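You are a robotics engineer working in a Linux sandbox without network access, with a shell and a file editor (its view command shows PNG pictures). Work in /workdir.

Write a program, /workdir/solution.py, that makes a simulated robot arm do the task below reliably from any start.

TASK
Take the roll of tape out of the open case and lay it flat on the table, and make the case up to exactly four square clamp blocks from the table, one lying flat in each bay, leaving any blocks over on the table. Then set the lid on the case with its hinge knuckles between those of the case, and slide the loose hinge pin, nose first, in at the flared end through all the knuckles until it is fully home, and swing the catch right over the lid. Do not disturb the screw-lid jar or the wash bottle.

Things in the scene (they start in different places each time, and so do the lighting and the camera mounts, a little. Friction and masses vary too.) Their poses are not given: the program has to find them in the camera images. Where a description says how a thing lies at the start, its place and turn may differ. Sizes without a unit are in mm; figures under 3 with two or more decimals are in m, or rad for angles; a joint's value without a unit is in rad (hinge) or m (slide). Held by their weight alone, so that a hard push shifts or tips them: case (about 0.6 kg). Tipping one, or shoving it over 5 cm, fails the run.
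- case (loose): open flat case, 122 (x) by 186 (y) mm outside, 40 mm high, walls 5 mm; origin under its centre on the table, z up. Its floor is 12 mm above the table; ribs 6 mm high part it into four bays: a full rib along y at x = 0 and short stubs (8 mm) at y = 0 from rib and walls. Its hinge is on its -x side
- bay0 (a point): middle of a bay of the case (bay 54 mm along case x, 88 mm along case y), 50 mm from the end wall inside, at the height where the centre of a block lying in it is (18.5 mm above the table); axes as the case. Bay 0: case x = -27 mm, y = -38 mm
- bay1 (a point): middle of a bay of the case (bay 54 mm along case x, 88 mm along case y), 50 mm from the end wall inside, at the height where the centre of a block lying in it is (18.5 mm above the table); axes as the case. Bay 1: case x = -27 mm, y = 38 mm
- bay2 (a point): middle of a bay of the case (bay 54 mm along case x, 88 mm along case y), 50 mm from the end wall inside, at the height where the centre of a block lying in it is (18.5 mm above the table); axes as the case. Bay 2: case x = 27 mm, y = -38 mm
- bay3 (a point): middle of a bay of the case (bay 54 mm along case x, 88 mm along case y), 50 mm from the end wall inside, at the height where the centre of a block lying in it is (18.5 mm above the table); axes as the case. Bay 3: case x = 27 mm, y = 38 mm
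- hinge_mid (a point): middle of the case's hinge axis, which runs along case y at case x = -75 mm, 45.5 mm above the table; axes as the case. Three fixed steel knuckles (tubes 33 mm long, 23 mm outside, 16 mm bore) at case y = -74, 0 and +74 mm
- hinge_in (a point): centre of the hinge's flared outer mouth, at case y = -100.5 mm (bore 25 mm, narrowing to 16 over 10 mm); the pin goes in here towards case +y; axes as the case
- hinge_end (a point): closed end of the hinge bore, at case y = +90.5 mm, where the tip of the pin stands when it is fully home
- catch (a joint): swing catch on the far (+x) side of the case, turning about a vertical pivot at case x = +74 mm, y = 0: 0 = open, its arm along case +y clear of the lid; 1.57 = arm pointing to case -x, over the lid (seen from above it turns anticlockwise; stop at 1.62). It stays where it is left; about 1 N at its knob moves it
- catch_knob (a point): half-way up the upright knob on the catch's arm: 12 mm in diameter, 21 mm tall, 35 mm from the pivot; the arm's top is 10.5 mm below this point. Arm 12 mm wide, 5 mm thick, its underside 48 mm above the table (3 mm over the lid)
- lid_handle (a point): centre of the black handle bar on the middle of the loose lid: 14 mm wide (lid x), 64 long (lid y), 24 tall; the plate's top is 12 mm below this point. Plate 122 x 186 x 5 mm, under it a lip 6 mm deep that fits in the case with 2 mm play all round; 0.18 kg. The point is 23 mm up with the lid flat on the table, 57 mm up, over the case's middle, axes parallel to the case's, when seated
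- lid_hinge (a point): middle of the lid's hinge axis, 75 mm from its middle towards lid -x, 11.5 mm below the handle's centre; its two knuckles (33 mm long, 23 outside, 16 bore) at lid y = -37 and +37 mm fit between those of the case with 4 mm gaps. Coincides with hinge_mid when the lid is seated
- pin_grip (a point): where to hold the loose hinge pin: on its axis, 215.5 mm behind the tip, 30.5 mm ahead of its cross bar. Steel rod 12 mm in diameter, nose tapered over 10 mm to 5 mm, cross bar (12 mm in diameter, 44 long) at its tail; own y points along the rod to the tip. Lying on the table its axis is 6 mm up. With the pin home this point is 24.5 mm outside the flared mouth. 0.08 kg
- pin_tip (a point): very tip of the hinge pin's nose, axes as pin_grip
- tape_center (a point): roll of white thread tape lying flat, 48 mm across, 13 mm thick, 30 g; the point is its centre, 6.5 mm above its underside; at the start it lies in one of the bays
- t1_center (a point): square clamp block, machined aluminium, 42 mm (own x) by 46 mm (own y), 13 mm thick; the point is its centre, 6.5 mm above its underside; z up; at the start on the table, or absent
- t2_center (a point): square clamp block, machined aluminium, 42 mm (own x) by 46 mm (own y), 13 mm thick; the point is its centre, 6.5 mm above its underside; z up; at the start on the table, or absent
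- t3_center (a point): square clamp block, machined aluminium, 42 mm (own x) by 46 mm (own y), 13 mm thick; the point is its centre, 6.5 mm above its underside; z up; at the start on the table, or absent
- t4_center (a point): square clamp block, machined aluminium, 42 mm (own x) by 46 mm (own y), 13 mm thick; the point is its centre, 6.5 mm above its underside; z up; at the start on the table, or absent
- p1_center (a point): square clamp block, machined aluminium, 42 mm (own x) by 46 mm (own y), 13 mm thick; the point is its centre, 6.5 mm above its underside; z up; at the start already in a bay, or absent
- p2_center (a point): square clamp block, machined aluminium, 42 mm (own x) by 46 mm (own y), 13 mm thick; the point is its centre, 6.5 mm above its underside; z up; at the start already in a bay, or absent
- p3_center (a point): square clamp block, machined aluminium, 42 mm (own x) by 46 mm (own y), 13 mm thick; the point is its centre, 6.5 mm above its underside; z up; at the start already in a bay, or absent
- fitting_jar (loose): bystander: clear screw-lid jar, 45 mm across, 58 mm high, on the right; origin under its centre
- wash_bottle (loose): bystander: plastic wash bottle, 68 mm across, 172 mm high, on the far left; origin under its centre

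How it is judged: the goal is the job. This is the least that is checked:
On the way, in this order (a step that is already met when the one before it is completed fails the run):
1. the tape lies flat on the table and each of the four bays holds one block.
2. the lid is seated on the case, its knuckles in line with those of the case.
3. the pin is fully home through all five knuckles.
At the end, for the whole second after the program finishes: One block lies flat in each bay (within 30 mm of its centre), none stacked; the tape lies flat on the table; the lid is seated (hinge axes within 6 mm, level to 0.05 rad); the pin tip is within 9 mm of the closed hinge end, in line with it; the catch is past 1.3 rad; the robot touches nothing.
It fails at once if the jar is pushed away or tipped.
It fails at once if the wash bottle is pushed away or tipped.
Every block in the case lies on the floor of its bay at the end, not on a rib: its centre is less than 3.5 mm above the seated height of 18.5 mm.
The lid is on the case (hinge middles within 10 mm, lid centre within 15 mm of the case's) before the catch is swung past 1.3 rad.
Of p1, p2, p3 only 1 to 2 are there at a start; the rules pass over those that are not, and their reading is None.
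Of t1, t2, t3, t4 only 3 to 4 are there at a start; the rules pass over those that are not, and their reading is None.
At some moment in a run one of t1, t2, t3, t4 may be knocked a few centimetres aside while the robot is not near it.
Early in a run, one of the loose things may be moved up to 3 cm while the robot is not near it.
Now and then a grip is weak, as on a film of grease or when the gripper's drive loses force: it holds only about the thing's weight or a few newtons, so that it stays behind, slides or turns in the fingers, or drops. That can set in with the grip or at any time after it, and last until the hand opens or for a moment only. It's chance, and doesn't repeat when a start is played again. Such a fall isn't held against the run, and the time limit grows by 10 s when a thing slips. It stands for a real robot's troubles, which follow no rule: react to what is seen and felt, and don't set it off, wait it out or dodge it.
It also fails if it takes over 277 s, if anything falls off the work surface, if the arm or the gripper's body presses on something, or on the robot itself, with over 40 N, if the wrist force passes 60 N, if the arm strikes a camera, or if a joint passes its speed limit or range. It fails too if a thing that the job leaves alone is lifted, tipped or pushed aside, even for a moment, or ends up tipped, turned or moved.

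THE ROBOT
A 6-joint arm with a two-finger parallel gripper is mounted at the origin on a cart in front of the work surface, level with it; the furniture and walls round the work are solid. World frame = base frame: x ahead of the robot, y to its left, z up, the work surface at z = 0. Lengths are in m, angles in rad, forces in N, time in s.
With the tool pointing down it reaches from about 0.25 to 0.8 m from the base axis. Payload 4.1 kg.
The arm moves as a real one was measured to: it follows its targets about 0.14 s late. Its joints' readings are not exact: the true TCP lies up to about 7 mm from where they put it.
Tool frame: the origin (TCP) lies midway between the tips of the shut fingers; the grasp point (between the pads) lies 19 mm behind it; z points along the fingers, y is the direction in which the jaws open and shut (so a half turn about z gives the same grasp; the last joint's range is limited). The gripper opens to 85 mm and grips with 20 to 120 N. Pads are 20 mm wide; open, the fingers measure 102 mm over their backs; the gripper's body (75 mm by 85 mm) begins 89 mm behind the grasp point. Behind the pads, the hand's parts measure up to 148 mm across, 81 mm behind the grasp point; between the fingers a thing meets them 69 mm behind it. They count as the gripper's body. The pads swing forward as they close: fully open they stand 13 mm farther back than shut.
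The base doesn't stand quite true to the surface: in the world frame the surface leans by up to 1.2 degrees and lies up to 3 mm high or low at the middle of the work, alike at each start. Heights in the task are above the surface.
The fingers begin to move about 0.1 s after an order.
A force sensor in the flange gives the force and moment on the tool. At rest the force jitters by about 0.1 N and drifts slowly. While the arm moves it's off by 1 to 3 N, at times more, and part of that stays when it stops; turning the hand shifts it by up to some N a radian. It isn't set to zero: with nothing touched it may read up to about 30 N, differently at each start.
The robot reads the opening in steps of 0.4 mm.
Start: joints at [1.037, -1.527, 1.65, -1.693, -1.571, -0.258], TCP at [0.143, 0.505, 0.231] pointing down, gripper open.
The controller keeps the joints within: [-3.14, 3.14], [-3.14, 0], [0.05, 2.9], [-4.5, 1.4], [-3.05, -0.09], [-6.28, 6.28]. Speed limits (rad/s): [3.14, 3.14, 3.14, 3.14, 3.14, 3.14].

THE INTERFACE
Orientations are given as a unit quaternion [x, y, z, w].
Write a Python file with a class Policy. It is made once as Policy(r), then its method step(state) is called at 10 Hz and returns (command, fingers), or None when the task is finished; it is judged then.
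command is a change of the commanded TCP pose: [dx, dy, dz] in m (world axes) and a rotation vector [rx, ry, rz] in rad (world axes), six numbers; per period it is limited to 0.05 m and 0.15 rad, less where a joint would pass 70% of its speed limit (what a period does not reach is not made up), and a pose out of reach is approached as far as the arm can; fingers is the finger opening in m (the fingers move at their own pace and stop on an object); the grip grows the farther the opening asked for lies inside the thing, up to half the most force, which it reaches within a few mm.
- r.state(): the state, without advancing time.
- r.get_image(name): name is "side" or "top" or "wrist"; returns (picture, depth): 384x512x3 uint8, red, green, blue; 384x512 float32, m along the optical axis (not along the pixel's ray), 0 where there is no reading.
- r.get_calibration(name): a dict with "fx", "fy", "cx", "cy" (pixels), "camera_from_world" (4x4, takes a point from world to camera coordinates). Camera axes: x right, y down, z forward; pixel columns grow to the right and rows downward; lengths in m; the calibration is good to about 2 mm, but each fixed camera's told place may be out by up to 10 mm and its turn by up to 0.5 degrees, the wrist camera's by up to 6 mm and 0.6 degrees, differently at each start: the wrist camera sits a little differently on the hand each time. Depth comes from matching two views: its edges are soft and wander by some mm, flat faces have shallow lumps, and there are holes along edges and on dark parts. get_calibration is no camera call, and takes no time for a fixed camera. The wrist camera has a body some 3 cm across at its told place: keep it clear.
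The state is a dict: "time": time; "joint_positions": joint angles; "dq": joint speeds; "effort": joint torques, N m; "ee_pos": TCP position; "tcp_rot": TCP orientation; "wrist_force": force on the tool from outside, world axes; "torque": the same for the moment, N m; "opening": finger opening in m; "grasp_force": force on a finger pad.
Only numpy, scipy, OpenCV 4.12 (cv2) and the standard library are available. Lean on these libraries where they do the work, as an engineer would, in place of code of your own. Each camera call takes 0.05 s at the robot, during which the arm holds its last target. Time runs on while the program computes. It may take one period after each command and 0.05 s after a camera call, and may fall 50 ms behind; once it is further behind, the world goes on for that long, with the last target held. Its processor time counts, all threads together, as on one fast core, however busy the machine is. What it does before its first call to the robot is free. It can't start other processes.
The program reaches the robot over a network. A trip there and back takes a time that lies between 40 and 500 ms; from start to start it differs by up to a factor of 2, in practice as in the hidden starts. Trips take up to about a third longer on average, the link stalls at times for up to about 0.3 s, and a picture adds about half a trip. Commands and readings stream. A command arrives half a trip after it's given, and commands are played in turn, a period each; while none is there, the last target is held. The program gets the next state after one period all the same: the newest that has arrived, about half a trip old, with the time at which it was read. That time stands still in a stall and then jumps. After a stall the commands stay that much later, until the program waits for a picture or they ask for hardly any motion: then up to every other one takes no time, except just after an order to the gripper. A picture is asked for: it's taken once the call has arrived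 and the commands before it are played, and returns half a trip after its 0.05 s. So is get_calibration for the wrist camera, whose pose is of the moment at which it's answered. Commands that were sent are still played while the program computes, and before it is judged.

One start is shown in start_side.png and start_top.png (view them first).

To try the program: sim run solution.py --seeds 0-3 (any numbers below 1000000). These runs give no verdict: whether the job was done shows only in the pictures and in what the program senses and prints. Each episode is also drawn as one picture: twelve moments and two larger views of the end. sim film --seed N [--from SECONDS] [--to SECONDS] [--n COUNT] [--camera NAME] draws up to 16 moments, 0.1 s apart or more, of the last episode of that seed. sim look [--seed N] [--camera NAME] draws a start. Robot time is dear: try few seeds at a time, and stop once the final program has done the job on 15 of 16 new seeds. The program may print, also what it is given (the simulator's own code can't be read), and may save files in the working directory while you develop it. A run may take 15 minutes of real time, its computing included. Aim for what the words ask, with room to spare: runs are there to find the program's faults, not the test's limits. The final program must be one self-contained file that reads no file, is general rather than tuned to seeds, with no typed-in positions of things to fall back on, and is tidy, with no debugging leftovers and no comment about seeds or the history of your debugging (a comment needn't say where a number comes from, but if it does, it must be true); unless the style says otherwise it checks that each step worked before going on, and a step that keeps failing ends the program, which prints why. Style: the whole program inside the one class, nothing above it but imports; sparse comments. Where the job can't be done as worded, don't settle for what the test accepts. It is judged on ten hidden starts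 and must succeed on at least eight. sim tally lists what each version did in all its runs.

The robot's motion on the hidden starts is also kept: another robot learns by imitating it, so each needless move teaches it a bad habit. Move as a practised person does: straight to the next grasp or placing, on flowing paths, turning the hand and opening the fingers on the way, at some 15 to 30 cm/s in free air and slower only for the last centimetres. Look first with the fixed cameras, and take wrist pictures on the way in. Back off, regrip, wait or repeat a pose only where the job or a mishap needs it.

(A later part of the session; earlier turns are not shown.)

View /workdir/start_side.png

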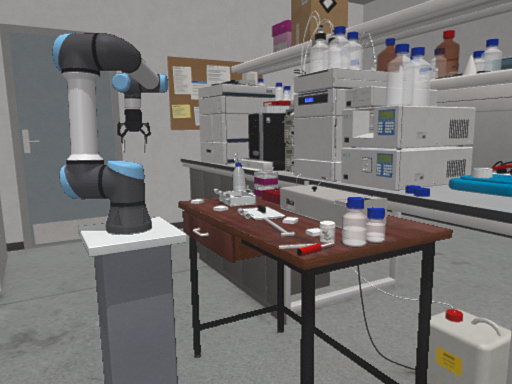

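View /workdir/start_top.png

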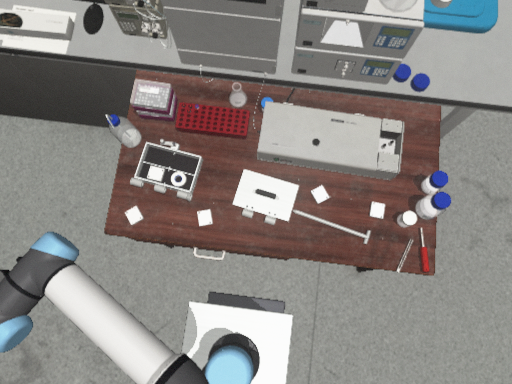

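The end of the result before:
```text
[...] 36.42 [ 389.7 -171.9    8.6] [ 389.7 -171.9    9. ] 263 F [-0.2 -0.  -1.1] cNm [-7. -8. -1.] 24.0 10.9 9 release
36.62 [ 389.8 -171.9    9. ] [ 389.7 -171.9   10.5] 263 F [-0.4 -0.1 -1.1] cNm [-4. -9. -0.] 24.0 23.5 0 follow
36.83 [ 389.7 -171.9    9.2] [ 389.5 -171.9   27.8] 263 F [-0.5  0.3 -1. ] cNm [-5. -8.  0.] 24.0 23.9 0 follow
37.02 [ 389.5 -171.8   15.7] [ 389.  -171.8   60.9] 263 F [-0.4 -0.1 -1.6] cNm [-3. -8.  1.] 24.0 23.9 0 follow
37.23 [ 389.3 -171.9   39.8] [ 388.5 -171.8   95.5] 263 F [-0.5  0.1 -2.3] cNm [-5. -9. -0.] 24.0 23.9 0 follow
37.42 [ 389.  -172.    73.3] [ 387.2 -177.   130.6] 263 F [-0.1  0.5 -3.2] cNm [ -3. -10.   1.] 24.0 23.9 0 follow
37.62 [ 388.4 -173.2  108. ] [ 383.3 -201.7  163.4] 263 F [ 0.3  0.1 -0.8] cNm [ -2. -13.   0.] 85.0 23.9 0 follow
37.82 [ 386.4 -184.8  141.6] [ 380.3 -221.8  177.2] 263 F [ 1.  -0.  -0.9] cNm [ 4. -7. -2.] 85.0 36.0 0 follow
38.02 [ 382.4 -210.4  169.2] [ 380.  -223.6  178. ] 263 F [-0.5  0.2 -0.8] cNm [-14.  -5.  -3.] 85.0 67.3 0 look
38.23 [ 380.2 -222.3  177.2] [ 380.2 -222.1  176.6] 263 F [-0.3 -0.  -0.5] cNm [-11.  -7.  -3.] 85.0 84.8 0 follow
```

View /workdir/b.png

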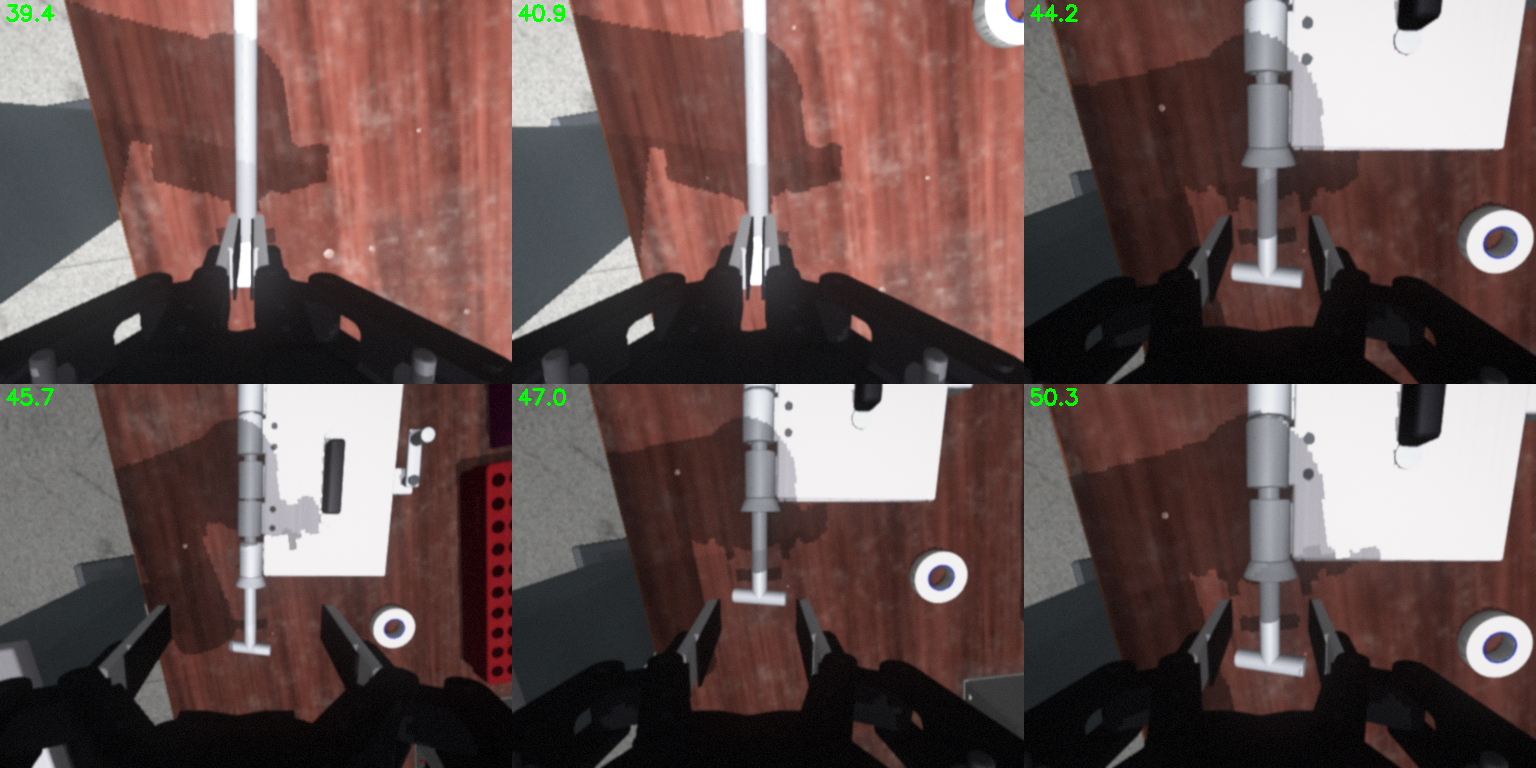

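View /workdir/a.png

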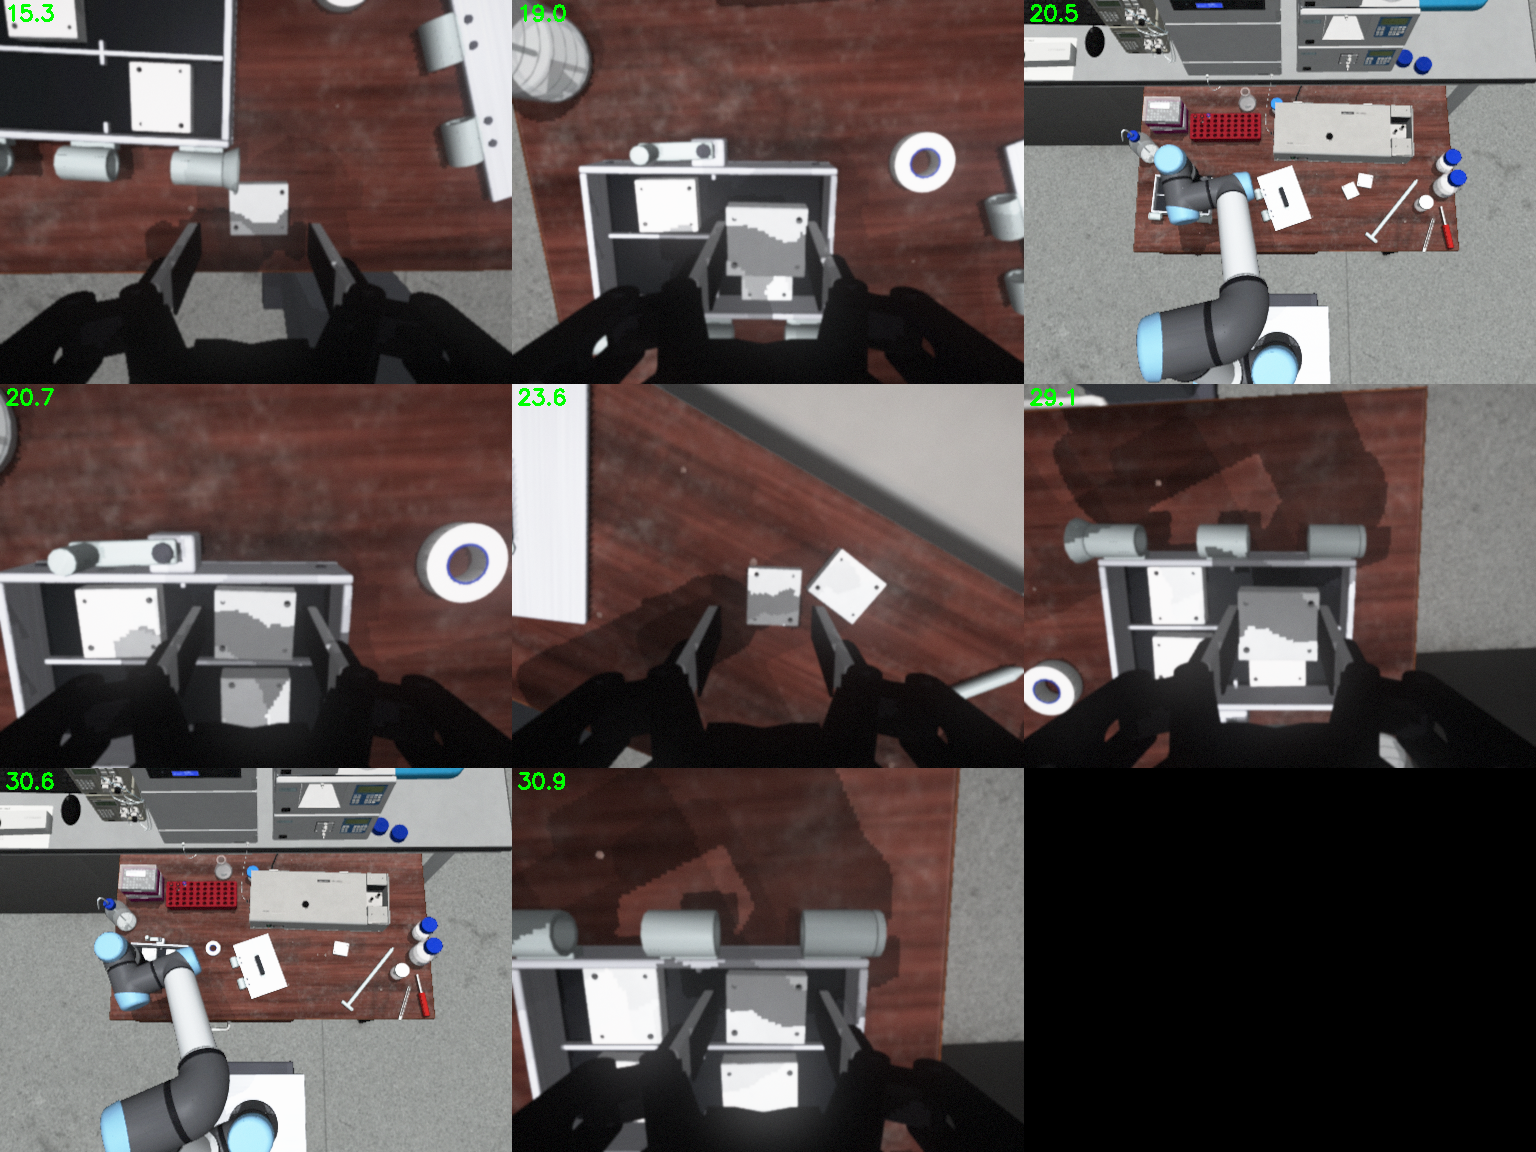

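```bash
cd /workdir; cat > e11.py <<'E'
from ed import *
func('turn_to','''
    def turn_to(self, *poses):
        """How far the hand must turn to take up these poses one after another."""
        yaws = [self.target[5]]
        for pose in poses:
            yaws.append(self.coordinates(pose, yaws[-1])[5])
        return np.abs(np.diff(yaws)).sum()
''')
edit(('key=lambda g: self.turn_to(self.lid @ g) + 0.7 * abs(self.yaw(inv(self.case @ g) @ self.pin)))','''key=lambda g: self.turn_to(self.lid @ g, self.case @ g, self.pin, self.case @ self.pin_at(0))
                   + 0.3 * self.turn_to(self.lid @ g))'''),
('''            self.check_pin_grip(self.picture("wrist"))
''','''            grip[2, 3] = self.check_pin_grip(self.picture("wrist"))[2, 3]
'''),
('''            yield from self.release(0.02)
        middle''','''            yield from self.release(0.02)
            self.pin = self.commanded() @ self.pose(-self.PIN_GRIP)
            return
        middle'''),
('''            yield from self.put_back(self.LID_LOAD)
''','''            yield from self.put_back(self.LID_LOAD)
        if self.stayed_behind():
            return
'''),
('''    def put_back(self''','''    def stayed_behind(self):
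        """Whether the thing last gripped was lost where it was taken; true once per grip."""
        taken_at, self.taken_at = self.taken_at, None
        return taken_at is not None and norm(taken_at[:2, 3] - self.lost_at[:2, 3]) < 0.012

    def put_back(self'''),
('''        self.lost_at = self.lid
''','''        self.taken_at, self.lost_at = None, self.lid
'''),
('firm and self.state["grasp_force"] < self.SLACK','self.state["grasp_force"] < least_grip'),
('0.006)], firm=True)','0.006)], least_grip=3 * self.SLACK)'),('self.CREEP, firm=True)','self.CREEP, least_grip=self.SLACK)'),
)
s=open('solution.py').read()
s=s.replace('firm=False','least_grip=0.0').replace('firm=firm','least_grip=least_grip').replace('(firm)','(least_grip)')
open('solution.py','w').write(s)
E
python3 e11.py; awk 'length>120' solution.py; sed -n 1,440p solution.py
```

```bash
cd /workdir; sed -n '441,900p' solution.py
```

```text
from types import SimpleNamespace

import cv2
import numpy as np
from numpy.linalg import inv, norm
from scipy.ndimage import convolve1d
from scipy.optimize import least_squares
from scipy.spatial import cKDTree
from scipy.spatial.transform import Rotation
from scipy.stats import siegelslopes


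class Policy:
    """Swaps the tape for blocks, then seats the lid, pins the hinge and swings the catch.

    Poses are 4x4 matrices with z up. Origins: hand at the TCP (x towards its camera), case on the
    table, lid, blocks and tape on their top faces, pin at mid-rod (x towards its tip).
    """

    class Mishap(Exception):
        """A step went wrong and may be tried again."""

    PERIOD = 0.1
    FAST, BRISK, SLOW, CREEP = 0.28, 0.18, 0.06, 0.03
    TURN_RATE = 1.25
    YAW_RANGE = 5.3
    BUMP, SLACK, JAM = 12.0, 8.0, 0.45
    DRIFT = 8.0  # N by which the force reading may shift per radian the hand turns
    TRIES = 6

    THICK, FLOOR, RIM, LID_TOP, LID_DEPTH = 0.013, 0.012, 0.040, 0.045, 0.011
    BAYS = [(x, y) for x in (-0.0285, 0.0285) for y in (-0.041, 0.041)]
    HINGE_X, HINGE_Z, MOUTH_Y, END_Y = -0.075, 0.0455, -0.1005, 0.0905
    KNUCKLES = (-0.074, 0.0, 0.074)
    PIN_HALF, PIN_GRIP, PIN_RADIUS = 0.123, -0.0925, 0.006
    PIVOT_X, KNOB_ARM, KNOB_TOP = 0.074, 0.035, 0.074
    CATCH_CLEAR = 0.14  # beyond this the arm's corner is in the lid's way

    # Outlines in mm, painted in turn: (value, x0, x1, y0, y1) is a box, (value, radius) a disc.
    OUTLINES = {
        "block": [(1, -22, 22, -22, 22)],
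        "oblong": [(1, -21, 21, -23, 23)],
        "tape": [(1, 24), (0, 11)],
        "hinge": [(1, -85, -65, -100, -57.5), (1, -85, -65, -16.5, 16.5), (1, -85, -65, 57.5, 92)],
        "case": [(1, -61, 61, -93, 93), (0, -55, 55, -87, 87), (1, -86, -61, -100, -57.5),
                 (1, -86, -61, -16.5, 16.5), (1, -86, -61, 57.5, 92)],
        "lid": [(1, -61, 61, -93, 93), (0, -7, 7, -32, 32), (1, -86, -61, -53.5, -20.5),
                (1, -86, -61, 20.5, 53.5)],
        "pin": [(1, -123, 120, -6, 6), (1, -129, -117, -22, 22)],
    }
    FOOTPRINTS = {"piece": ((-0.028, -0.028), (0.028, 0.028)), "lid": ((-0.092, -0.098), (0.066, 0.098)),
                  "pin": ((-0.135, -0.027), (0.13, 0.027))}
    # Edges of the open hand's dark parts on its +y side: tool frame, mm.
    HAND_EDGES = [((10.6, 42.6, -18), (10.6, 42.5, -72)), ((-9, 42.6, -14.4), (7, 42.6, -14.4)),
                  ((-10.6, 42.5, -56), (-10.6, 42.6, -17)), ((8, 42.5, -78.6), (0, 42.5, -78.6)),
                  ((17.5, 20.9, -120.1), (17.5, 26.0, -114.1)), ((12, 8, -112.2), (12, 13, -112.2))]
    LID_LOAD = [(-0.017, -0.093, 0.093, 0.087)]
    FLIP = np.diag([1.0, -1.0, -1.0, 1.0])

    def __init__(self, r):
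        self.r = r
        self.stencils = {name: self.paint(parts) for name, parts in self.OUTLINES.items()}
        self.state = r.state()
        self.home = self.hand_pose(self.state)
        self.target = self.coordinates(self.home, 0.0)
        self.fingers = self.state["opening"]
        self.holding = False
        self.lenses, self.mounts = {}, {}
        self.table = np.eye(4)
        self.overview = None
        self.obstacles = np.empty((0, 4))
        self.pieces = []
        self.case = self.lid = self.pin = None
        self.catch = 0.0
        self.taken_at = self.lost_at = None
        self.script = self.run()

    def step(self, state):
        self.state = state
        try:
            return next(self.script, None)
        except self.Mishap as why:
            print(f"Stopped, job not done: {why}")
            return None

    # ---- The job

    def run(self):
        self.first_look()
        yield from self.attempt(self.fill_case, self.find_pieces_again)
        yield from self.attempt(self.seat_lid, self.find_lid_again)
        yield from self.attempt(self.insert_pin, self.find_pin_again)
        yield from self.attempt(self.close_catch, self.find_catch_again)
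        print("Done: four blocks in, tape out, lid seated, pin home, catch closed.")

    def attempt(self, action, recovery):
        for count in range(self.TRIES):
            try:
                if count:
                    self.holding &= not self.grasps_nothing()
                    yield from recovery()
                yield from action()
                return
            except self.Mishap as why:
                print(f"{self.state['time']:.1f} s, {action.__name__}: {why}")
        raise self.Mishap(f"{action.__name__} failed {self.TRIES} times")

    def first_look(self):
        for name in ("top", "wrist"):
            c = self.r.get_calibration(name)
            lens = np.array([[c["fx"], 0, c["cx"]], [0, c["fy"], c["cy"]], [0, 0, 1]])
            rows, columns = np.mgrid[:384, :512].astype(np.float32)
            rays = cv2.transform(cv2.merge([columns, rows, np.ones_like(rows)]), inv(lens))
            self.lenses[name] = lens, rays
            self.mounts[name] = inv(c["camera_from_world"])
        self.mounts["wrist"] = inv(self.home) @ self.mounts["wrist"]
        picture = self.r.get_image("wrist")
        self.calibrate_wrist(self.make_view("wrist", *picture, self.home))
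        near = self.make_view("wrist", *picture, self.home)
        picture = self.r.get_image("top")
        self.calibrate_top(self.make_view("top", *picture, self.home), near)
        self.overview = self.make_view("top", *picture, self.home)
        self.table = self.overview.table
        self.case, self.lid, self.pin = (self.spot(self.overview, name) for name in ("case", "lid", "pin"))
        self.lost_at = self.case
        self.note_obstacles(self.overview)
        self.note_pieces(self.overview)

    # ---- Tape and blocks

    def fill_case(self):
        if all(p.kind != "tape" for p in self.pieces):
            yield from self.inspect_case()
        for _ in range(10):
            empty = set(range(4)) - {self.bay_of(p) for p in self.pieces}
            strays = [p for p in self.pieces if self.bay_of(p) is None and not self.on_table(p)]
            spares = self.spares()
            self.lost_at = self.case
            if all(p.kind != "tape" for p in self.pieces):
                raise self.Mishap("the tape is not in sight")
            if not strays and not empty:
                return
            if not strays and not spares:
                raise self.Mishap("no spare block is in sight")
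            if not strays and not any(self.bay_is_clear(i) for i in empty):
                raise self.Mishap("something unknown lies in a bay")
            yield from self.transfer(min(strays or spares, key=self.effort))
        raise self.Mishap("the pieces do not stay where they are put")

    def inspect_case(self):
        side = min((0, np.pi), key=lambda a: self.turn_to(self.case @ self.pose(yaw=a)))
        yield from self.travel(self.case @ self.pose(yaw=side) @ self.pose(-0.04, 0, 0.125), opening=0.063)
        view = yield from self.look()
        found = self.locate_case(view)
        shift = (found - self.case)[:3, 3]
        if norm(shift) < 0.02:
            self.shift_top_camera(self.pose(*shift))
        self.follow_case(view, found)
        self.note_obstacles(view)
        self.note_pieces(view)

    def follow_case(self, view, found):
        for piece in self.pieces:
            if self.in_case(piece.pose):
                piece.pose = found @ inv(self.case) @ piece.pose
        local = self.apply(inv(self.case), self.obstacles[:, :3])
        inside = (np.abs(local[:, :2]) < (0.09, 0.104)).all(1)
        self.obstacles[inside, :3] = self.apply(found, local[inside])
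        self.case = found
        self.locate_catch(view)

    def in_case(self, pose):
        x, y = (inv(self.case) @ pose)[:2, 3]
        return abs(x) < 0.061 and abs(y) < 0.093

    def on_table(self, piece):
        return piece.level and not self.in_case(piece.pose) and piece.height < self.THICK + piece.doubt

    def spares(self):
        return [p for p in self.pieces if p.kind == "block" and self.on_table(p)]

    def bay_of(self, piece):
        seated = piece.level and piece.height < self.FLOOR + self.THICK + piece.doubt
        if piece.kind != "block" or not seated or not self.in_case(piece.pose):
            return None
        return int(np.argmin(norm(self.BAYS - (inv(self.case) @ piece.pose)[:2, 3], axis=1)))

    def effort(self, piece):
        place = piece.pose[:3, 3]
        way = norm(place - self.target[:3]) + norm(place - self.case[:3, 3]) + 0.3 * self.overhung("piece", piece.pose)
        return way + self.best_grip(piece, planning=True)[0] - 20 * max(piece.height - 0.027, 0)

    def best_grip(self, piece, planning=False):
        """Cost, hand pose and opening of the grip with the least turning that has room."""
        ground = self.FLOOR if self.in_case(piece.pose) else 0.0
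        centre = (piece.pose @ self.pose(z=-self.THICK / 2))[:3, 3]
        base = self.frame(centre, self.table[:3, 2], piece.pose[:3, 0])
        turns = np.arange(4) * np.pi / 2
        if piece.kind == "tape":
            base[:3, :3] = self.case[:3, :3]
            turns = np.arange(12) * np.pi / 6
        near = norm(self.obstacles[:, :2] - centre[:2], axis=1) < 0.12
        others = self.obstacles[near & ~self.part_of(piece, 0.016 if planning else 0.003)]
        wanted = 0.007 if planning else 0.002
        tips = max(piece.height - 0.010, ground + 0.003)
        options = []
        for turn in turns:
            middle = base @ self.pose(z=-0.0055, yaw=turn)
            turning = 0.1 * self.turn_to(middle)
            options += [(turning + tightness + 20 * abs(x), middle @ self.pose(x), opening)
                        for opening, tightness in ((0.063, 0.0), (0.054, 0.05))
                        for x in (0, -0.008, 0.008, -0.014, 0.014)]
        best = np.inf, None, None
        for cost, grip, opening in sorted(options, key=lambda option: option[0]):
            if cost >= best[0]:
                break
            cost += 60 * max(wanted - self.room(grip, tips, opening, others), 0)
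            best = min(best, (cost, grip, opening), key=lambda option: option[0])
        return best

    def part_of(self, piece, doubt):
        local = self.apply(inv(piece.pose), self.obstacles[:, :3])
        return (np.abs(local[:, :2]).max(1) < 0.026 + doubt) & (local[:, 2] < 0.002 + doubt)

    def transfer(self, piece):
        fresh = piece.close_up and self.state["time"] - piece.seen < 1
        if not (fresh and self.near_hand(piece.pose, 0.1) and self.target[2] > piece.pose[2, 3] + 0.08):
            piece = yield from self.approach(piece)
            if self.bay_of(piece) is not None or (piece.kind == "tape" and self.on_table(piece)):
                return
        cost, grip, opening = self.best_grip(piece)
        if cost > 0.35 and self.on_table(piece) and min(self.spares(), key=self.effort) is not piece:
            return
        if cost > 0.9:
            self.lost_at = piece.pose
            raise self.Mishap(f"there is no room to grip the {piece.kind}")
        self.obstacles = self.obstacles[~self.part_of(piece, 0.003)]
        self.pieces = [p for p in self.pieces if p is not piece]
        lengthwise = abs(grip[:3, 1] @ piece.pose[:3, 1]) > 0.7
        widths = [0.0468] if piece.kind == "tape" else [0.046, 0.042] if lengthwise else [0.042, 0.046]
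        yield from self.take(grip, opening, widths)
        yield from self.draw_clear("piece", piece.pose)
        yield from self.deliver(piece.kind, inv(grip) @ piece.pose)

    def approach(self, piece):
        _, grip, opening = self.best_grip(piece, planning=True)
        yield from self.travel(grip @ self.pose(z=0.07), opening=opening)
        view = yield from self.look(within=0.008)
        self.note_obstacles(view)
        self.pieces = [p for p in self.pieces if p is not piece]
        found = [p for p in self.note_pieces(view) if p.kind == piece.kind and self.near_hand(p.pose, 0.11)]
        if not found:
            self.lost_at = piece.pose
            raise self.Mishap(f"the {piece.kind} is no longer where it was")
        return min(found, key=lambda p: norm(p.pose[:2, 3] - piece.pose[:2, 3]))

    def deliver(self, kind, held):
        """Lays a block in the nearest empty bay, and anything else on the table."""
        empty = set(range(4)) - {self.bay_of(p) for p in self.pieces}
        bays = [self.pose(*self.BAYS[i], self.FLOOR, side) for i in empty for side in (0, np.pi)
                if kind == "block" and self.bay_is_clear(i)]
        bay = min(bays, default=None,
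                  key=lambda b: norm((self.case @ b)[:3, 3] - self.target[:3]) + self.turn_to(self.case @ b))
        place = self.case @ bay if bays else self.free_spot()
        yield from self.travel(place @ self.pose(z=0.07 if bays else 0.04), load=[(-0.002, -0.025, 0.025, 0.025)])

        view = yield from self.look(within=0.01)
        for seen in self.find_pieces(view, view.hand[:3, 3], 0.036, held=True):
            held = inv(view.hand) @ seen.pose
        if bays:
            self.follow_case(view, self.locate_case(view))
        place = self.case @ bay if bays else self.laid_on(view.table, place)
        x, _, z = (held @ self.pose(z=-self.THICK / 2))[:3, 3]
        droop = 0.023 * max(norm(held[:2, 2]) - 0.03, 0)
        # Held off centre, a block gives up a little of its play so that the fingers fit in the bay too.
        yield from self.set_down(place @ self.pose(-0.87 * x, 0, self.THICK / 2 - z + droop + 0.001))
        yield from self.release(0.014, glance=bool(bays))
        view = yield from self.look()
        self.note_obstacles(view)
        if not any(self.near_hand(p.pose, 0.03) for p in self.note_pieces(view)):
            raise self.Mishap(f"the {kind} is not where it was put")

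    def bay_is_clear(self, index):
        local = self.apply(inv(self.case), self.obstacles[:, :3])
        inside = (np.abs(local[:, :2] - self.BAYS[index]) < (0.018, 0.034)).all(1)
        return np.count_nonzero(inside & (self.obstacles[:, 3] > self.FLOOR + 0.009)) < 8

    def free_spot(self):
        """The handiest bare patch of table, away from its edges and from the pin's way in."""
        cell, half = 0.01, 0.45
        centre = self.laid_on(self.overview.table, self.case)
        surface = self.rectify(self.overview, self.surface(self.overview), centre, half, cell) > 0.5
        inland = cv2.distanceTransform(surface.astype(np.uint8), cv2.DIST_L2, 3) * cell > 0.055
        local = np.argwhere(inland)[:, ::-1] * cell - half
        spots = self.apply(centre, np.c_[local, np.zeros(len(local))])
        gap = cKDTree(self.obstacles[:, :2]).query(spots[:, :2], distance_upper_bound=0.1)[0]
        tall = self.obstacles[self.obstacles[:, 3] > 0.08, :2]
        tall_gap = cKDTree(tall).query(spots[:, :2], distance_upper_bound=0.1)[0]
        cost = norm(spots - self.target[:3], axis=1)
        cost += 15 * np.maximum(0.065 - gap, 0) + 15 * np.maximum(0.095 - tall_gap, 0)
        cost += 0.3 * ((np.abs(local[:, 0] - self.HINGE_X) < 0.05) & (local[:, 1] < 0))
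        cost += np.abs(norm(spots[:, :2], axis=1) - 0.53) > 0.2
        spot = self.commanded()
        spot[:3, 3] = spots[np.argmin(cost)]
        return self.laid_on(self.table, spot)

    def find_pieces_again(self):
        if self.holding:
            yield from self.put_back()
        view = yield from self.look_down_on(self.lost_at)
        if self.near_hand(self.case, 0.13):
            self.follow_case(view, self.locate_case(view))
        self.note_pieces(view)
        kinds = [p.kind for p in self.pieces]
        if "tape" not in kinds or kinds.count("block") < 4:
            self.note_pieces((yield from self.stand_back()))

    # ---- Lid

    def seat_lid(self):
        if self.catch > self.CATCH_CLEAR:
            yield from self.swing_catch(0.05)
        grips = [self.pose(z=0.006, yaw=side * np.pi / 2) for side in (1, -1)]
        grip = min(grips, key=lambda g: self.turn_to(self.lid @ g, self.case @ g, self.pin, self.case @ self.pin_at(0))
                   + 0.3 * self.turn_to(self.lid @ g))
        yield from self.travel(self.lid @ grip @ self.pose(z=0.075), opening=0.036)
        view = yield from self.look()
        self.taken_at, self.lost_at = None, self.lid
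        self.lid = self.locate_lid(view, self.lid)
        if self.lid_is_seated(view):
            return
        self.note_obstacles(view)
        self.forget("lid", self.lid, top=0.03)
        yield from self.take(self.lid @ grip, 0.036, [0.014])
        yield from self.draw_clear("lid", self.lid)

        yield from self.travel(self.case @ self.pose(z=self.LID_TOP + 0.034) @ grip, load=self.LID_LOAD)
        view = yield from self.look()
        grip = inv(self.locate_lid(view, view.hand @ inv(grip))) @ view.hand
        self.locate_hinge(view)
        seated = self.case @ self.pose(z=self.LID_TOP + 0.0007)
        yield from self.set_down(seated @ grip)
        yield from self.release(0.022, glance=True)
        view = yield from self.look()
        self.lid = self.locate_lid(view, seated)
        if not self.lid_is_seated(view):
            raise self.Mishap("the lid did not drop into the case")

    def lid_is_seated(self, view):
        corners = np.array([(x, y, 0) for x in (-0.061, 0.061) for y in (-0.093, 0.093)])
        heights = self.apply(inv(view.table) @ self.lid, corners)[:, 2]
        if np.abs(heights - self.LID_TOP).max() > 0.0035:
            return False
        self.locate_hinge(view)
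        offset = inv(self.case) @ self.lid
        return norm(offset[:2, 3]) < 0.005 and abs(self.yaw(offset)) < 0.05

    def find_lid_again(self):
        if self.holding:
            yield from self.put_back(self.LID_LOAD)
        if self.stayed_behind():
            return
        view = yield from self.look_down_on(self.lost_at)
        try:
            self.lid = self.locate_lid(view, self.lost_at, anywhere=True)
        except self.Mishap:
            self.lid = self.spot((yield from self.stand_back()), "lid")

    # ---- Pin

    def insert_pin(self):
        grip = self.pose(self.PIN_GRIP, 0, -0.0038)
        yield from self.travel(self.pin @ grip @ self.pose(-0.02, 0, 0.07), opening=0.045)
        view = yield from self.look()
        self.lost_at = self.pin @ grip
        self.pin = self.locate_pin(view, self.pin)
        self.note_obstacles(view)
        self.forget("pin", self.pin, top=0.015)
        yield from self.take(self.pin @ grip, 0.026, [0.012], squeeze=0.008)
        shortfall = self.pin_shortfall()
        if shortfall is None:
            yield from self.draw_clear("pin", self.pin)
            yield from self.carry_pin(self.case @ self.pin_at(self.MOUTH_Y - 0.012) @ grip)
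            view = yield from self.look()
            grip = self.check_pin_grip(view)
            jammed = self.jam_guard()
            yield from self.push_pin(self.laid_on(view.table, self.case), grip,
                                     [(self.MOUTH_Y - 0.008, self.SLOW), (self.MOUTH_Y + 0.022, 0.04)])
            grip[2, 3] = self.check_pin_grip(self.picture("wrist"))[2, 3]
        else:
            tip_y = max(self.END_Y - shortfall - 0.005, self.MOUTH_Y + 0.012)
            yield from self.push_pin(self.case, grip, [(tip_y, self.SLOW)])
            jammed = self.jam_guard()
        yield from self.push_pin(self.case, grip, [(self.END_Y - 0.006, 0.075), (self.END_Y, self.CREEP)], jammed)
        yield from self.release(0.042)
        view = yield from self.look()
        if self.near_hand(self.case, 0.2):
            self.locate_closed_case(view)
        self.pin = self.locate_pin(view, view.hand @ inv(grip))
        shortfall = self.pin_shortfall()
        if shortfall is None or shortfall > 0.005:
            raise self.Mishap("the pin is not home")

    def pin_at(self, tip_y):
        return self.pose(self.HINGE_X, tip_y - self.PIN_HALF, self.HINGE_Z, np.pi / 2)

    def pin_shortfall(self):
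        """How far the pin's tip is from home, or None if the pin is not lodged in the hinge."""
        x, y, z = (inv(self.case) @ self.pin @ self.pose(self.PIN_HALF))[:3, 3]
        if np.hypot(x - self.HINGE_X, z - self.HINGE_Z) > 0.012 or y < self.MOUTH_Y:
            return None
        return self.END_Y - y

    def carry_pin(self, goal):
        """Picks the way round and the bend that keep the rod over the table and off tall things."""
        start, end = self.target, self.coordinates(goal, self.target[5])
        tall = cKDTree(self.obstacles[self.obstacles[:, 3] > 0.035, :2])
        surface = self.surface(self.overview)
        along = np.linspace(-0.03, 0.215, 8)
        options = []
        for yaw in end[5] + np.array([0, -2, 2]) * np.pi:
            if abs(yaw) > self.YAW_RANGE or abs(yaw - start[5]) > 4.5:
                continue
            for bend in np.linspace(-0.12, 0.12, 9):
                share = np.linspace(0, 1, 13)
                path = np.linspace(start, np.r_[end[:5], yaw], len(share))
                path[:, :2] += np.outer(np.sin(np.pi * share) * bend, self.case[:2, 0])
                heading = np.c_[np.cos(path[:, 5]), np.sin(path[:, 5])]
                rod = path[:, None, :2] + heading[:, None] * along[:, None]
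                crowding = np.maximum(0.03 - tall.query(rod)[0].min(1), 0).sum()
                below = np.insert(rod.reshape(-1, 2), 2, start[2], axis=1)
                pixels = self.project(self.overview, below)
                overhang = 1 - self.sample(surface, pixels).mean()
                options.append((0.1 * abs(yaw - start[5]) + abs(bend) + 10 * crowding + 5 * overhang, path))
        path = min(options, key=lambda option: option[0])[1]
        yield from self.follow(path, load=[(-0.003, -0.037, 0.19, 0.006)], least_grip=3 * self.SLACK)

    def push_pin(self, case, grip, stops, blocked=None):
        yield from self.glide([(case @ self.pin_at(y) @ grip, speed) for y, speed in stops], blocked=blocked)
```

```text
    def find_pin_again(self):
        if self.holding:
            tip_y = (inv(self.case) @ self.commanded() @ self.pose(self.PIN_HALF - self.PIN_GRIP))[1, 3]
            clear = self.commanded() @ self.pose(-max(tip_y - self.MOUTH_Y + 0.025, 0))
            under = self.obstacles[norm(self.obstacles[:, :2] - clear[:2, 3], axis=1) < 0.05, 3]
            down = self.laid_on(self.table, clear) @ self.pose(z=under.max(initial=0) + 0.006)
            yield from self.glide([(clear, self.BRISK), (down, self.SLOW)], blocked=self.bump_guard())
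            yield from self.release(0.02)
            self.pin = self.commanded() @ self.pose(-self.PIN_GRIP)
            return
        middle = self.lost_at @ self.pose(-self.PIN_GRIP)
        view = yield from self.look_down_on(middle)
        if self.near_hand(self.case, 0.22):
            self.locate_closed_case(view)
        try:
            self.pin = self.locate_pin(view, middle, anywhere=True)
        except self.Mishap:
            self.pin = self.spot((yield from self.stand_back()), "pin")

    # ---- Catch

    def close_catch(self):
        yield from self.swing_catch(1.57)
        yield from self.glide([(self.commanded() @ self.pose(z=0.06), self.BRISK)])

    def swing_catch(self, angle):
        """Holds the knob and turns the hand with it about the pivot."""
        def hand(at, turn):
            knob = self.pose(self.PIVOT_X, yaw=at) @ self.pose(0, self.KNOB_ARM, self.KNOB_TOP - 0.014, turn)
            return self.case @ knob

        def cost(turn):
            room = min(self.room(hand(at, turn), 0.06, 0.03, tall) for at in np.linspace(self.catch, angle, 4))
            last_yaw = self.coordinates(hand(self.catch, turn), self.target[5])[5] + angle - self.catch
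            return (0.1 * self.turn_to(hand(self.catch, turn)) + 60 * max(0.012 - room, 0)
                    + 10 * (abs(last_yaw) > self.YAW_RANGE))

        tall = self.obstacles[self.obstacles[:, 3] > self.KNOB_TOP + 0.01]
        turn = min(np.arange(16) * np.pi / 8, key=cost)
        yield from self.travel(hand(self.catch, turn) @ self.pose(z=0.04), opening=0.03)
        if angle > self.catch:
            self.locate_closed_case((yield from self.look()))
        yield from self.take(hand(self.catch, turn), 0.03, [0.012])
        yield from self.glide([(hand(at, turn), self.SLOW) for at in np.linspace(self.catch, angle, 12)[1:]],
                              blocked=self.bump_guard())
        yield from self.release(0.024)
        self.locate_catch((yield from self.look()))
        if abs(self.catch - angle) > 0.12:
            raise self.Mishap(f"the catch stands at {self.catch:.2f} rad")

    def find_catch_again(self):
        self.locate_closed_case((yield from self.look_down_on(self.case)))

    # ---- Motion

    def commanded(self):
        return self.matrix(self.target)

    def near_hand(self, pose, distance):
        return norm(pose[:2, 3] - self.target[:2]) < distance

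    def turn_to(self, *poses):
        """How far the hand must turn to take up these poses one after another."""
        yaws = [self.target[5]]
        for pose in poses:
            yaws.append(self.coordinates(pose, yaws[-1])[5])
        return np.abs(np.diff(yaws)).sum()

    def command(self, target):
        turn = Rotation.from_matrix(self.matrix(target)[:3, :3] @ self.commanded()[:3, :3].T)
        change = np.r_[target[:3] - self.target[:3], turn.as_rotvec()]
        self.target = target
        return change, self.fingers

    def pause(self, periods):
        for _ in range(periods):
            yield self.command(self.target)

    def glide(self, legs, opening=None, least_grip=0.0, blocked=None):
        """Flows through (pose, speed) legs. Stops and returns False once blocked() is true."""
        points, times = [self.target], [0.0]
        for goal, speed in legs:
            point = self.coordinates(goal, points[-1][5]) if goal.ndim == 2 else goal
            change = point - points[-1]
            times.append(times[-1] + max(norm(change[:3]) / speed, norm(change[3:]) / self.TURN_RATE, 1e-6))
            points.append(point)
        count = int(np.ceil(times[-1] / self.PERIOD))
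        clock = np.arange(-1, count + 3) * times[-1] / count
        path = np.column_stack([np.interp(clock, times, column) for column in np.transpose(points)])
        path = convolve1d(path, np.array([1, 3, 4, 3, 1]) / 12, axis=0, mode="nearest")
        for moment, target in zip(clock, path):
            if opening is not None and moment >= times[1]:
                self.fingers = opening
            yield self.command(target)
            trouble = self.grip_trouble(least_grip)
            halted = blocked is not None and (trouble or blocked())
            if halted:
                here = self.coordinates(self.hand_pose(self.state), target[5])
                yield self.command(here - 0.2 * (target - here))
            if trouble:
                raise self.Mishap(trouble)
            if halted:
                return False
        return True

    def bump_guard(self):
        rest, yaw = self.state["wrist_force"].copy(), self.target[5]
        return lambda: norm(self.state["wrist_force"] - rest) > self.BUMP + self.DRIFT * abs(self.target[5] - yaw)

    def jam_guard(self):
        """The case slides under some 3 N, which shows more clearly in the moment than in the force."""
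        rest, moments = self.state["torque"].copy(), [0.0]

        def jammed():
            moments.append((self.state["torque"] - rest) @ self.commanded()[:3, 1])
            return min(moments[-2:]) > self.JAM

        return jammed

    def grip_trouble(self, least_grip=0.0):
        if not self.holding:
            return None
        if self.grasps_nothing():
            self.holding = False
            return "it slipped out of the fingers"
        self.lost_at = self.hand_pose(self.state)
        return "the grip has gone slack" if self.state["grasp_force"] < least_grip else None

    def grasps_nothing(self):
        return self.state["grasp_force"] < 0.1 and self.state["opening"] < self.fingers + 0.0007

    def travel(self, goal, opening=None, load=()):
        path = np.linspace(self.target, self.coordinates(goal, self.target[5]), 13)
        yield from self.follow(path, opening, load)

    def follow(self, path, opening=None, load=(), least_grip=0.0):
        """Follows a path, arched just enough for the hand and its load to clear what is below."""
        boxes = self.hand_boxes(opening or self.fingers) + list(load)
        path = path.copy()
        end = path[-1].copy()
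        for point in path:
            near = self.obstacles[norm(self.obstacles[:, :2] - point[:2], axis=1) < 0.24]
            for box, gap in zip(boxes, self.gaps(self.matrix(point), boxes, near)):
                point[2] = max(point[2], near[gap < 0.018, 2].max(initial=-1) - box[0] + 0.018)
        path[0, 2] = max(path[0, 2], min(self.target[2] + 0.035, end[2]))
        rising, falling = np.maximum.accumulate(path[:, 2]), np.maximum.accumulate(path[::-1, 2])[::-1]
        path[:, 2] = np.minimum(np.r_[rising[1:], rising[-1]], np.r_[falling[0], falling[:-1]])
        legs = [(path[0], self.BRISK)] + [(point, self.FAST) for point in path[1:]] + [(end, self.BRISK)]
        yield from self.glide(legs, opening=opening, least_grip=least_grip)

    def lower(self, goal, speed, last_speed, least_grip=0.0):
        offset = (inv(goal) @ self.commanded())[:3, 3]
        height = np.clip(offset[2], 0.05 if norm(offset[:2]) > 0.006 else 0, 0.06)
        legs = [(goal @ self.pose(z=height), speed), (goal @ self.pose(z=min(height, 0.011)), speed),
                (goal, last_speed)]
        return (yield from self.glide(legs, least_grip=least_grip, blocked=self.bump_guard()))

    def set_down(self, goal):
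        try:
            yield from self.lower(goal, 0.15, self.CREEP, least_grip=self.SLACK)
        except self.Mishap:
            if not self.holding:
                raise
            # Should the load drop now, the fingers must be able to stop short of it.
            yield from self.lower(goal, self.SLOW, self.CREEP / 2)

    def take(self, grip, opening, widths, squeeze=0.0014):
        """Grips a thing of one of these widths. A light squeeze lets it slide rather than jam."""
        self.fingers = opening
        self.taken_at = self.lost_at = grip
        if not (yield from self.lower(grip, self.BRISK, self.SLOW)):
            raise self.Mishap("the fingers met something on the way down")
        for width in widths:
            self.fingers = width - squeeze
            for _ in range(12):
                before = self.state
                yield from self.pause(1)
                still = self.state["time"] > before["time"] and abs(before["opening"] - self.state["opening"]) < 0.0003
                if abs(self.state["opening"] - self.fingers) < 0.0005 or (still and self.state["grasp_force"] > 0):
                    break
            if not self.grasps_nothing() and self.state["grasp_force"] < 25000 * squeeze:
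                break
        if self.grasps_nothing() or self.state["opening"] > max(widths) + 0.002:
            closed = self.state["opening"]
            yield from self.release(opening - self.fingers)
            raise self.Mishap(f"no proper grip at an opening of {closed * 1000:.0f} mm")
        self.holding = True

    def draw_clear(self, name, pose):
        """Slides the held thing out from under the case's overhanging parts, if need be."""
        if not self.overhung(name, pose):
            return
        x, y = (inv(self.case) @ pose)[:2, 3]
        ways = [np.sign(x) * self.case[:3, 0]] + [np.sign(y) * self.case[:3, 1]] * int(abs(y) > 0.093)
        for distance in np.arange(0.005, 0.15, 0.005):
            for way in ways:
                if not self.overhung(name, self.pose(*(way * distance)) @ pose):
                    slide = self.pose(*(way * (distance + 0.003) + (0, 0, 0.003)))
                    yield from self.glide([(slide @ self.commanded(), self.BRISK)], blocked=self.bump_guard())
                    return
        raise self.Mishap(f"the {name} is caught under the case")

    def release(self, by, glance=False):
        self.holding = False
        self.fingers = min(max(self.fingers + by, self.state["opening"] + 0.006), 0.085)
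        yield from self.pause(1)
        if glance:
            self.glance()
        for _ in range(15):
            if self.state["opening"] > self.fingers - by / 2 and self.state["grasp_force"] < 1:
                break
            yield from self.pause(1)

    def stayed_behind(self):
        """Whether the thing last gripped was lost where it was taken; true once per grip."""
        taken_at, self.taken_at = self.taken_at, None
        return taken_at is not None and norm(taken_at[:2, 3] - self.lost_at[:2, 3]) < 0.012

    def put_back(self, load=()):
        yield from self.travel(self.taken_at @ self.pose(z=0.06), load=load)
        yield from self.set_down(self.taken_at @ self.pose(z=0.008))
        yield from self.release(0.016)

    def look_down_on(self, place):
        here = self.laid_on(self.table, self.commanded())
        there = here.copy()
        there[:2, 3] = place[:2, 3]
        height = max((inv(here) @ self.commanded())[2, 3], 0.12)
        ends = [self.coordinates(end, self.target[5])
                for end in (here @ self.pose(z=height), there @ self.pose(-0.04, 0, 0.175))]
        yield from self.follow(np.linspace(*ends, 5), opening=0.085)
        view = yield from self.look()
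        self.note_obstacles(view)
        return view

    def stand_back(self):
        yield from self.travel(self.home)
        view = self.picture("top")
        self.note_obstacles(view)
        return view

    # ---- Obstacles: rows of x, y, z and height above the table

    @staticmethod
    def hand_boxes(opening):
        """Rows of underside height, least x, greatest x and half width, in the hand's frame."""
        return [(0.0, -0.011, 0.011, opening / 2 + 0.0085), (0.045, -0.014, 0.014, opening / 2 + 0.016),
                (0.082, -0.02, 0.02, opening / 2 + 0.032), (0.104, -0.02, 0.02, 0.061 + 0.15 * opening),
                (0.108, -0.038, 0.038, 0.043), (0.172, -0.045, 0.083, 0.045)]

    def gaps(self, hand, boxes, points):
        x, y, _ = self.apply(inv(hand), points[:, :3]).T
        gaps = []
        for _, x0, x1, half in boxes:
            dx, dy = np.maximum(x0 - x, x - x1), np.abs(y) - half
            gaps.append(np.where((dx > 0) & (dy > 0), np.hypot(dx, dy), np.maximum(dx, dy)))
        return gaps

    def room(self, hand, tips, opening, points):
        """Least sideways gap round a hand whose tips are `tips` above the table; bulky parts want more."""
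        x, y, z = self.apply(inv(hand), points[:, :3]).T
        between_fingers = (np.abs(y) < 0.016) & (z < 0.08)
        points = points[(np.hypot(x, y) < 0.12) & ~between_fingers]
        boxes = self.hand_boxes(opening)
        return min(gap[points[:, 3] > tips + max(box[0] - 0.008, 0.001)].min(initial=1) - min(0.08 * box[0], 0.008)
                   for box, gap in zip(boxes, self.gaps(hand, boxes, points)))

    def note_obstacles(self, view):
        old = self.obstacles
        hidden = self.sample(view.open, self.project(view, old[:, :3])) < 1
        things = (view.height > 0.009) | (view.light & (view.height > 0.003))
        things &= view.open > 0
        stride = 3 if view.close_up else 1
        new = np.dstack([view.points, view.height])[::stride, ::stride][things[::stride, ::stride]]
        new = new[np.abs(norm(new[:, :2], axis=1) - 0.55) < 0.3]
        if not view.close_up and len(old):
            # The case is known better from close up.
            hidden |= norm(old[:, :2] - self.case[:2, 3], axis=1) < 0.12
            new = new[norm(new[:, :2] - self.case[:2, 3], axis=1) >= 0.12]
        new = new[np.argsort(-new[:, 3])]
        cells = np.round(new[:, :2] / (0.003 if view.close_up else 0.006)) @ (1000, 1)
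        self.obstacles = np.vstack([old[hidden], new[np.unique(cells, return_index=True)[1]]])

    def forget(self, name, pose, top):
        local = self.apply(inv(pose), self.obstacles[:, :3])
        self.obstacles = self.obstacles[~(self.covers(name, local) & (local[:, 2] < top))]

    def covers(self, name, local):
        low, high = self.FOOTPRINTS[name]
        return ((local[:, :2] > low) & (local[:, :2] < high)).all(1)

    def overhung(self, name, pose):
        """Whether part of the thing lies under the case's knuckles or catch."""
        hinge = [(x, y + dy, self.HINGE_Z) for x in (-0.0875, -0.075) for y in self.KNUCKLES + (-0.084,)
                 for dy in np.linspace(-0.017, 0.017, 5)]
        catch = [(x, y, self.HINGE_Z) for x in (0.07, 0.082) for y in np.linspace(-0.012, 0.042, 6)]
        local = self.apply(inv(pose) @ self.case, np.array(hinge + catch))
        return not self.in_case(pose) and (self.covers(name, local) & (local[:, 2] > 0.012)).any()

    # ---- Pictures

    def look(self, within=0.004):
        """A wrist picture, taken as the hand runs out the last of its way."""
        for _ in range(6):
            behind = self.coordinates(self.hand_pose(self.state), self.target[5]) - self.target
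            if norm(behind[:3]) < within and norm(behind[3:]) < 4 * within:
                break
            yield from self.pause(1)
        began = self.state["time"]
        view = self.picture("wrist")
        if self.state["time"] - began > 0.27 and norm(behind[:3]) > 0.0015:
            # The link stalled, so where the moving hand was at the shutter is unknown.
            view = self.picture("wrist")
        self.table = view.table
        trouble = self.grip_trouble()
        if trouble:
            raise self.Mishap(trouble)
        return view

    def glance(self):
        """Catches up, through the top camera, with whatever has been moved."""
        view = self.picture("top")
        self.note_obstacles(view)
        self.note_pieces(view)
        self.lid, self.pin = self.track(view, "lid", self.lid), self.track(view, "pin", self.pin)

    def picture(self, name):
        before = self.r.state()
        colour, depth = self.r.get_image(name)
        self.state = self.r.state()
        # The shutter falls about half-way between the two readings.
        poses = [self.coordinates(self.hand_pose(state), self.target[5]) for state in (before, self.state)]
        return self.make_view(name, colour, depth, self.matrix(0.4 * poses[0] + 0.6 * poses[1]))

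    def make_view(self, name, colour, depth, hand):
        for _ in range(3):
            nearest = cv2.erode(np.where(depth > 0, depth, np.float32(9)), np.ones((3, 3)))
            depth = np.where((depth > 0) | (nearest == 9), depth, nearest)
        view = SimpleNamespace(close_up=name == "wrist", depth=depth, hand=hand)
        view.lens, rays = self.lenses[name]
        view.camera = hand @ self.mounts[name] if view.close_up else self.mounts[name]
        view.points = cv2.transform(rays * cv2.merge([depth] * 3), view.camera[:3])
        red, view.grey, _ = cv2.split(cv2.GaussianBlur(colour.astype(np.float32), (3, 3), 0.7))
        view.wood = red > 1.2 * view.grey + 3
        view.table = self.fit_table(view.points[::5, ::5][view.wood[::5, ::5]])
        view.height = cv2.transform(view.points, inv(view.table)[2:3])
        view.height[depth == 0] = 0
        shade = np.median(np.append(view.grey[::5, ::5][view.wood[::5, ::5]], 60))
        if view.close_up:
            view.light = ~view.wood & (view.grey > 0.55 * shade)
            robot = self.hand_mask(view)
        else:
            view.light = ~view.wood & (view.grey > 2.1 * shade)
            robot = cv2.dilate((view.height > 0.2).astype(np.uint8), np.ones((13, 13)))
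            for centre in self.project(view, self.apply(hand, np.outer(np.linspace(0, 0.2, 6), (0, 0, 1)))):
                cv2.circle(robot, centre.astype(int).tolist(), 32, 1, -1)
        view.open = ((robot == 0) & (depth > 0)).astype(np.float32)
        return view

    def hand_mask(self, view):
        mask = ((view.depth > 0) & (view.depth < 0.135)).astype(np.uint8)
        mask[:230] = 0
        mask = cv2.dilate(mask, np.ones((15, 15)))
        inner = self.state["opening"] / 2
        tips = 0.013 * (inner / 0.0425) ** 3
        for side in (1, -1):
            corners = [(x, side * y, z) for x in (-0.013, 0.0135) for y in (inner - 0.002, inner + 0.011)
                       for z in (tips, tips + 0.07)]
            pixels = self.project(view, self.apply(view.hand, np.array(corners)))
            cv2.fillConvexPoly(mask, cv2.convexHull(np.round(pixels).astype(np.int32)), 1)
        return mask

    def fit_table(self, points):
        points = points[np.abs(points[:, 2]) < 0.035]
        if len(points) < 100:
            return self.table
        return self.fit_plane(points[np.abs(points[:, 2] - np.median(points[:, 2])) < 0.015])

    def fit_plane(self, points):
        kept = points = points.astype(float)
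        for _ in range(4):
            centre = kept.mean(0)
            normal = np.linalg.eigh(np.cov(kept.T))[1][:, 0]
            error = np.abs((points - centre) @ normal)
            kept = points[error <= 3.5 * np.median(error)]
        return self.frame(centre, normal if normal[2] > 0 else -normal, np.array([1.0, 0, 0]))

    @staticmethod
    def surface(view):
        """The table top with all that is on it; colour marks its edge better than depth does."""
        level = ((view.height > -0.02) & (view.height < 0.2) & (view.depth > 0)).astype(np.float32)
        return np.maximum(level, cv2.dilate(level, np.ones((7, 7))) * view.wood)

    def calibrate_wrist(self, view):
        """Corrects the camera's mount from where it sees the open hand."""
        one_side = np.array(self.HAND_EDGES) / 1000
        edges = np.vstack([one_side, one_side[:, ::-1] * (1, -1, 1)])
        tool = view.hand @ self.FLIP
        view.open[:] = 1
        seen = self.fit_edges(view, tool, edges, (15, 8, 4, 3, 3), own_hand=True)
        self.mounts["wrist"] = self.FLIP @ inv(seen) @ view.camera

    def calibrate_top(self, view, near):
        """Shifts the top camera so that it agrees with the wrist camera on the table's outline."""
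        cell, half, reach = 0.002, 0.16, 0.036
        centre = self.laid_on(view.table, near.table)
        known = self.rectify(near, near.open, near.table, half, cell)
        if near.table is self.table or known.mean() < 0.1:
            return
        patch = self.rectify(near, self.surface(near), near.table, half, cell)
        whole = self.rectify(view, self.surface(view), centre, half + reach, cell)
        best = cv2.minMaxLoc(cv2.matchTemplate(whole - 0.5, (patch - 0.5) * known, cv2.TM_CCORR))[3]
        found = centre @ self.pose(*(np.array(best) * cell - reach))
        self.mounts["top"] = self.pose(*(near.table - found)[:3, 3]) @ self.mounts["top"]

    def shift_top_camera(self, shift):
        """Moves the top camera together with all that was seen through it."""
        self.mounts["top"] = self.overview.camera = shift @ self.mounts["top"]
        self.case, self.lid, self.pin = shift @ self.case, shift @ self.lid, shift @ self.pin
        self.obstacles[:, :3] = self.apply(shift, self.obstacles[:, :3])
        for piece in self.pieces:
            piece.pose = shift @ piece.pose

    # ---- Finding things

    def top_evidence(self, view, name):
        evidence = self.evidence(view, view.light & (view.height > -0.01) & (view.height < 0.075))
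        if name == "pin":
            broad = cv2.dilate(cv2.erode(evidence, np.ones((7, 7))), np.ones((9, 9))) > 0
            evidence[broad] = -0.5
        return evidence

    def spot(self, view, name):
        """Searches the whole table in a top picture."""
        height = {"case": self.RIM, "lid": self.LID_DEPTH, "pin": self.PIN_RADIUS}[name]
        evidence = self.top_evidence(view, name)
        _, pose = self.match(view, evidence, view.table @ self.pose(z=height), name,
                             self.fan(np.pi, 0.07 if name == "pin" else 0.14), (0.28, 0.52), 0.006)
        score, pose = self.match(view, evidence, pose, name, self.fan(0.12, 0.03, both_ways=True), 0.016, 0.002)
        if score < 0.45:
            raise self.Mishap(f"the {name} is not in sight")
        return pose @ self.pose(z=-height) if name == "case" else pose

    def track(self, view, name, known):
        score, pose = self.match(view, self.top_evidence(view, name), known, name, self.fan(0.3, 0.06), 0.044, 0.004, 1)
        return pose if score > 0.65 else known

    def locate_case(self, view):
        evidence = self.evidence(view, view.height > 0.032, view.height > 0.064)
        rim = self.laid_on(view.table, self.case) @ self.pose(z=self.RIM)
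        _, rim = self.match(view, evidence, rim, "case", self.fan(0.24, 0.06), 0.052, 0.004)
        score, rim = self.match(view, evidence, rim, "case", self.fan(0.025, 0.025), 0.004, 0.002)
        if score < 0.45:
            raise self.Mishap("the case is not where it was")
        edges = np.vstack([self.box_edges(0.061, 0.093), self.box_edges(0.056, 0.088)[:, ::-1]])
        return self.fit_edges(view, rim, edges, (4, 2.5, 2)) @ self.pose(z=-self.RIM)

    def locate_hinge(self, view):
        """Follows the case by its knuckles while the lid hides its rim."""
        evidence = self.evidence(view, view.light & (view.height > 0.048), view.height > 0.064)
```

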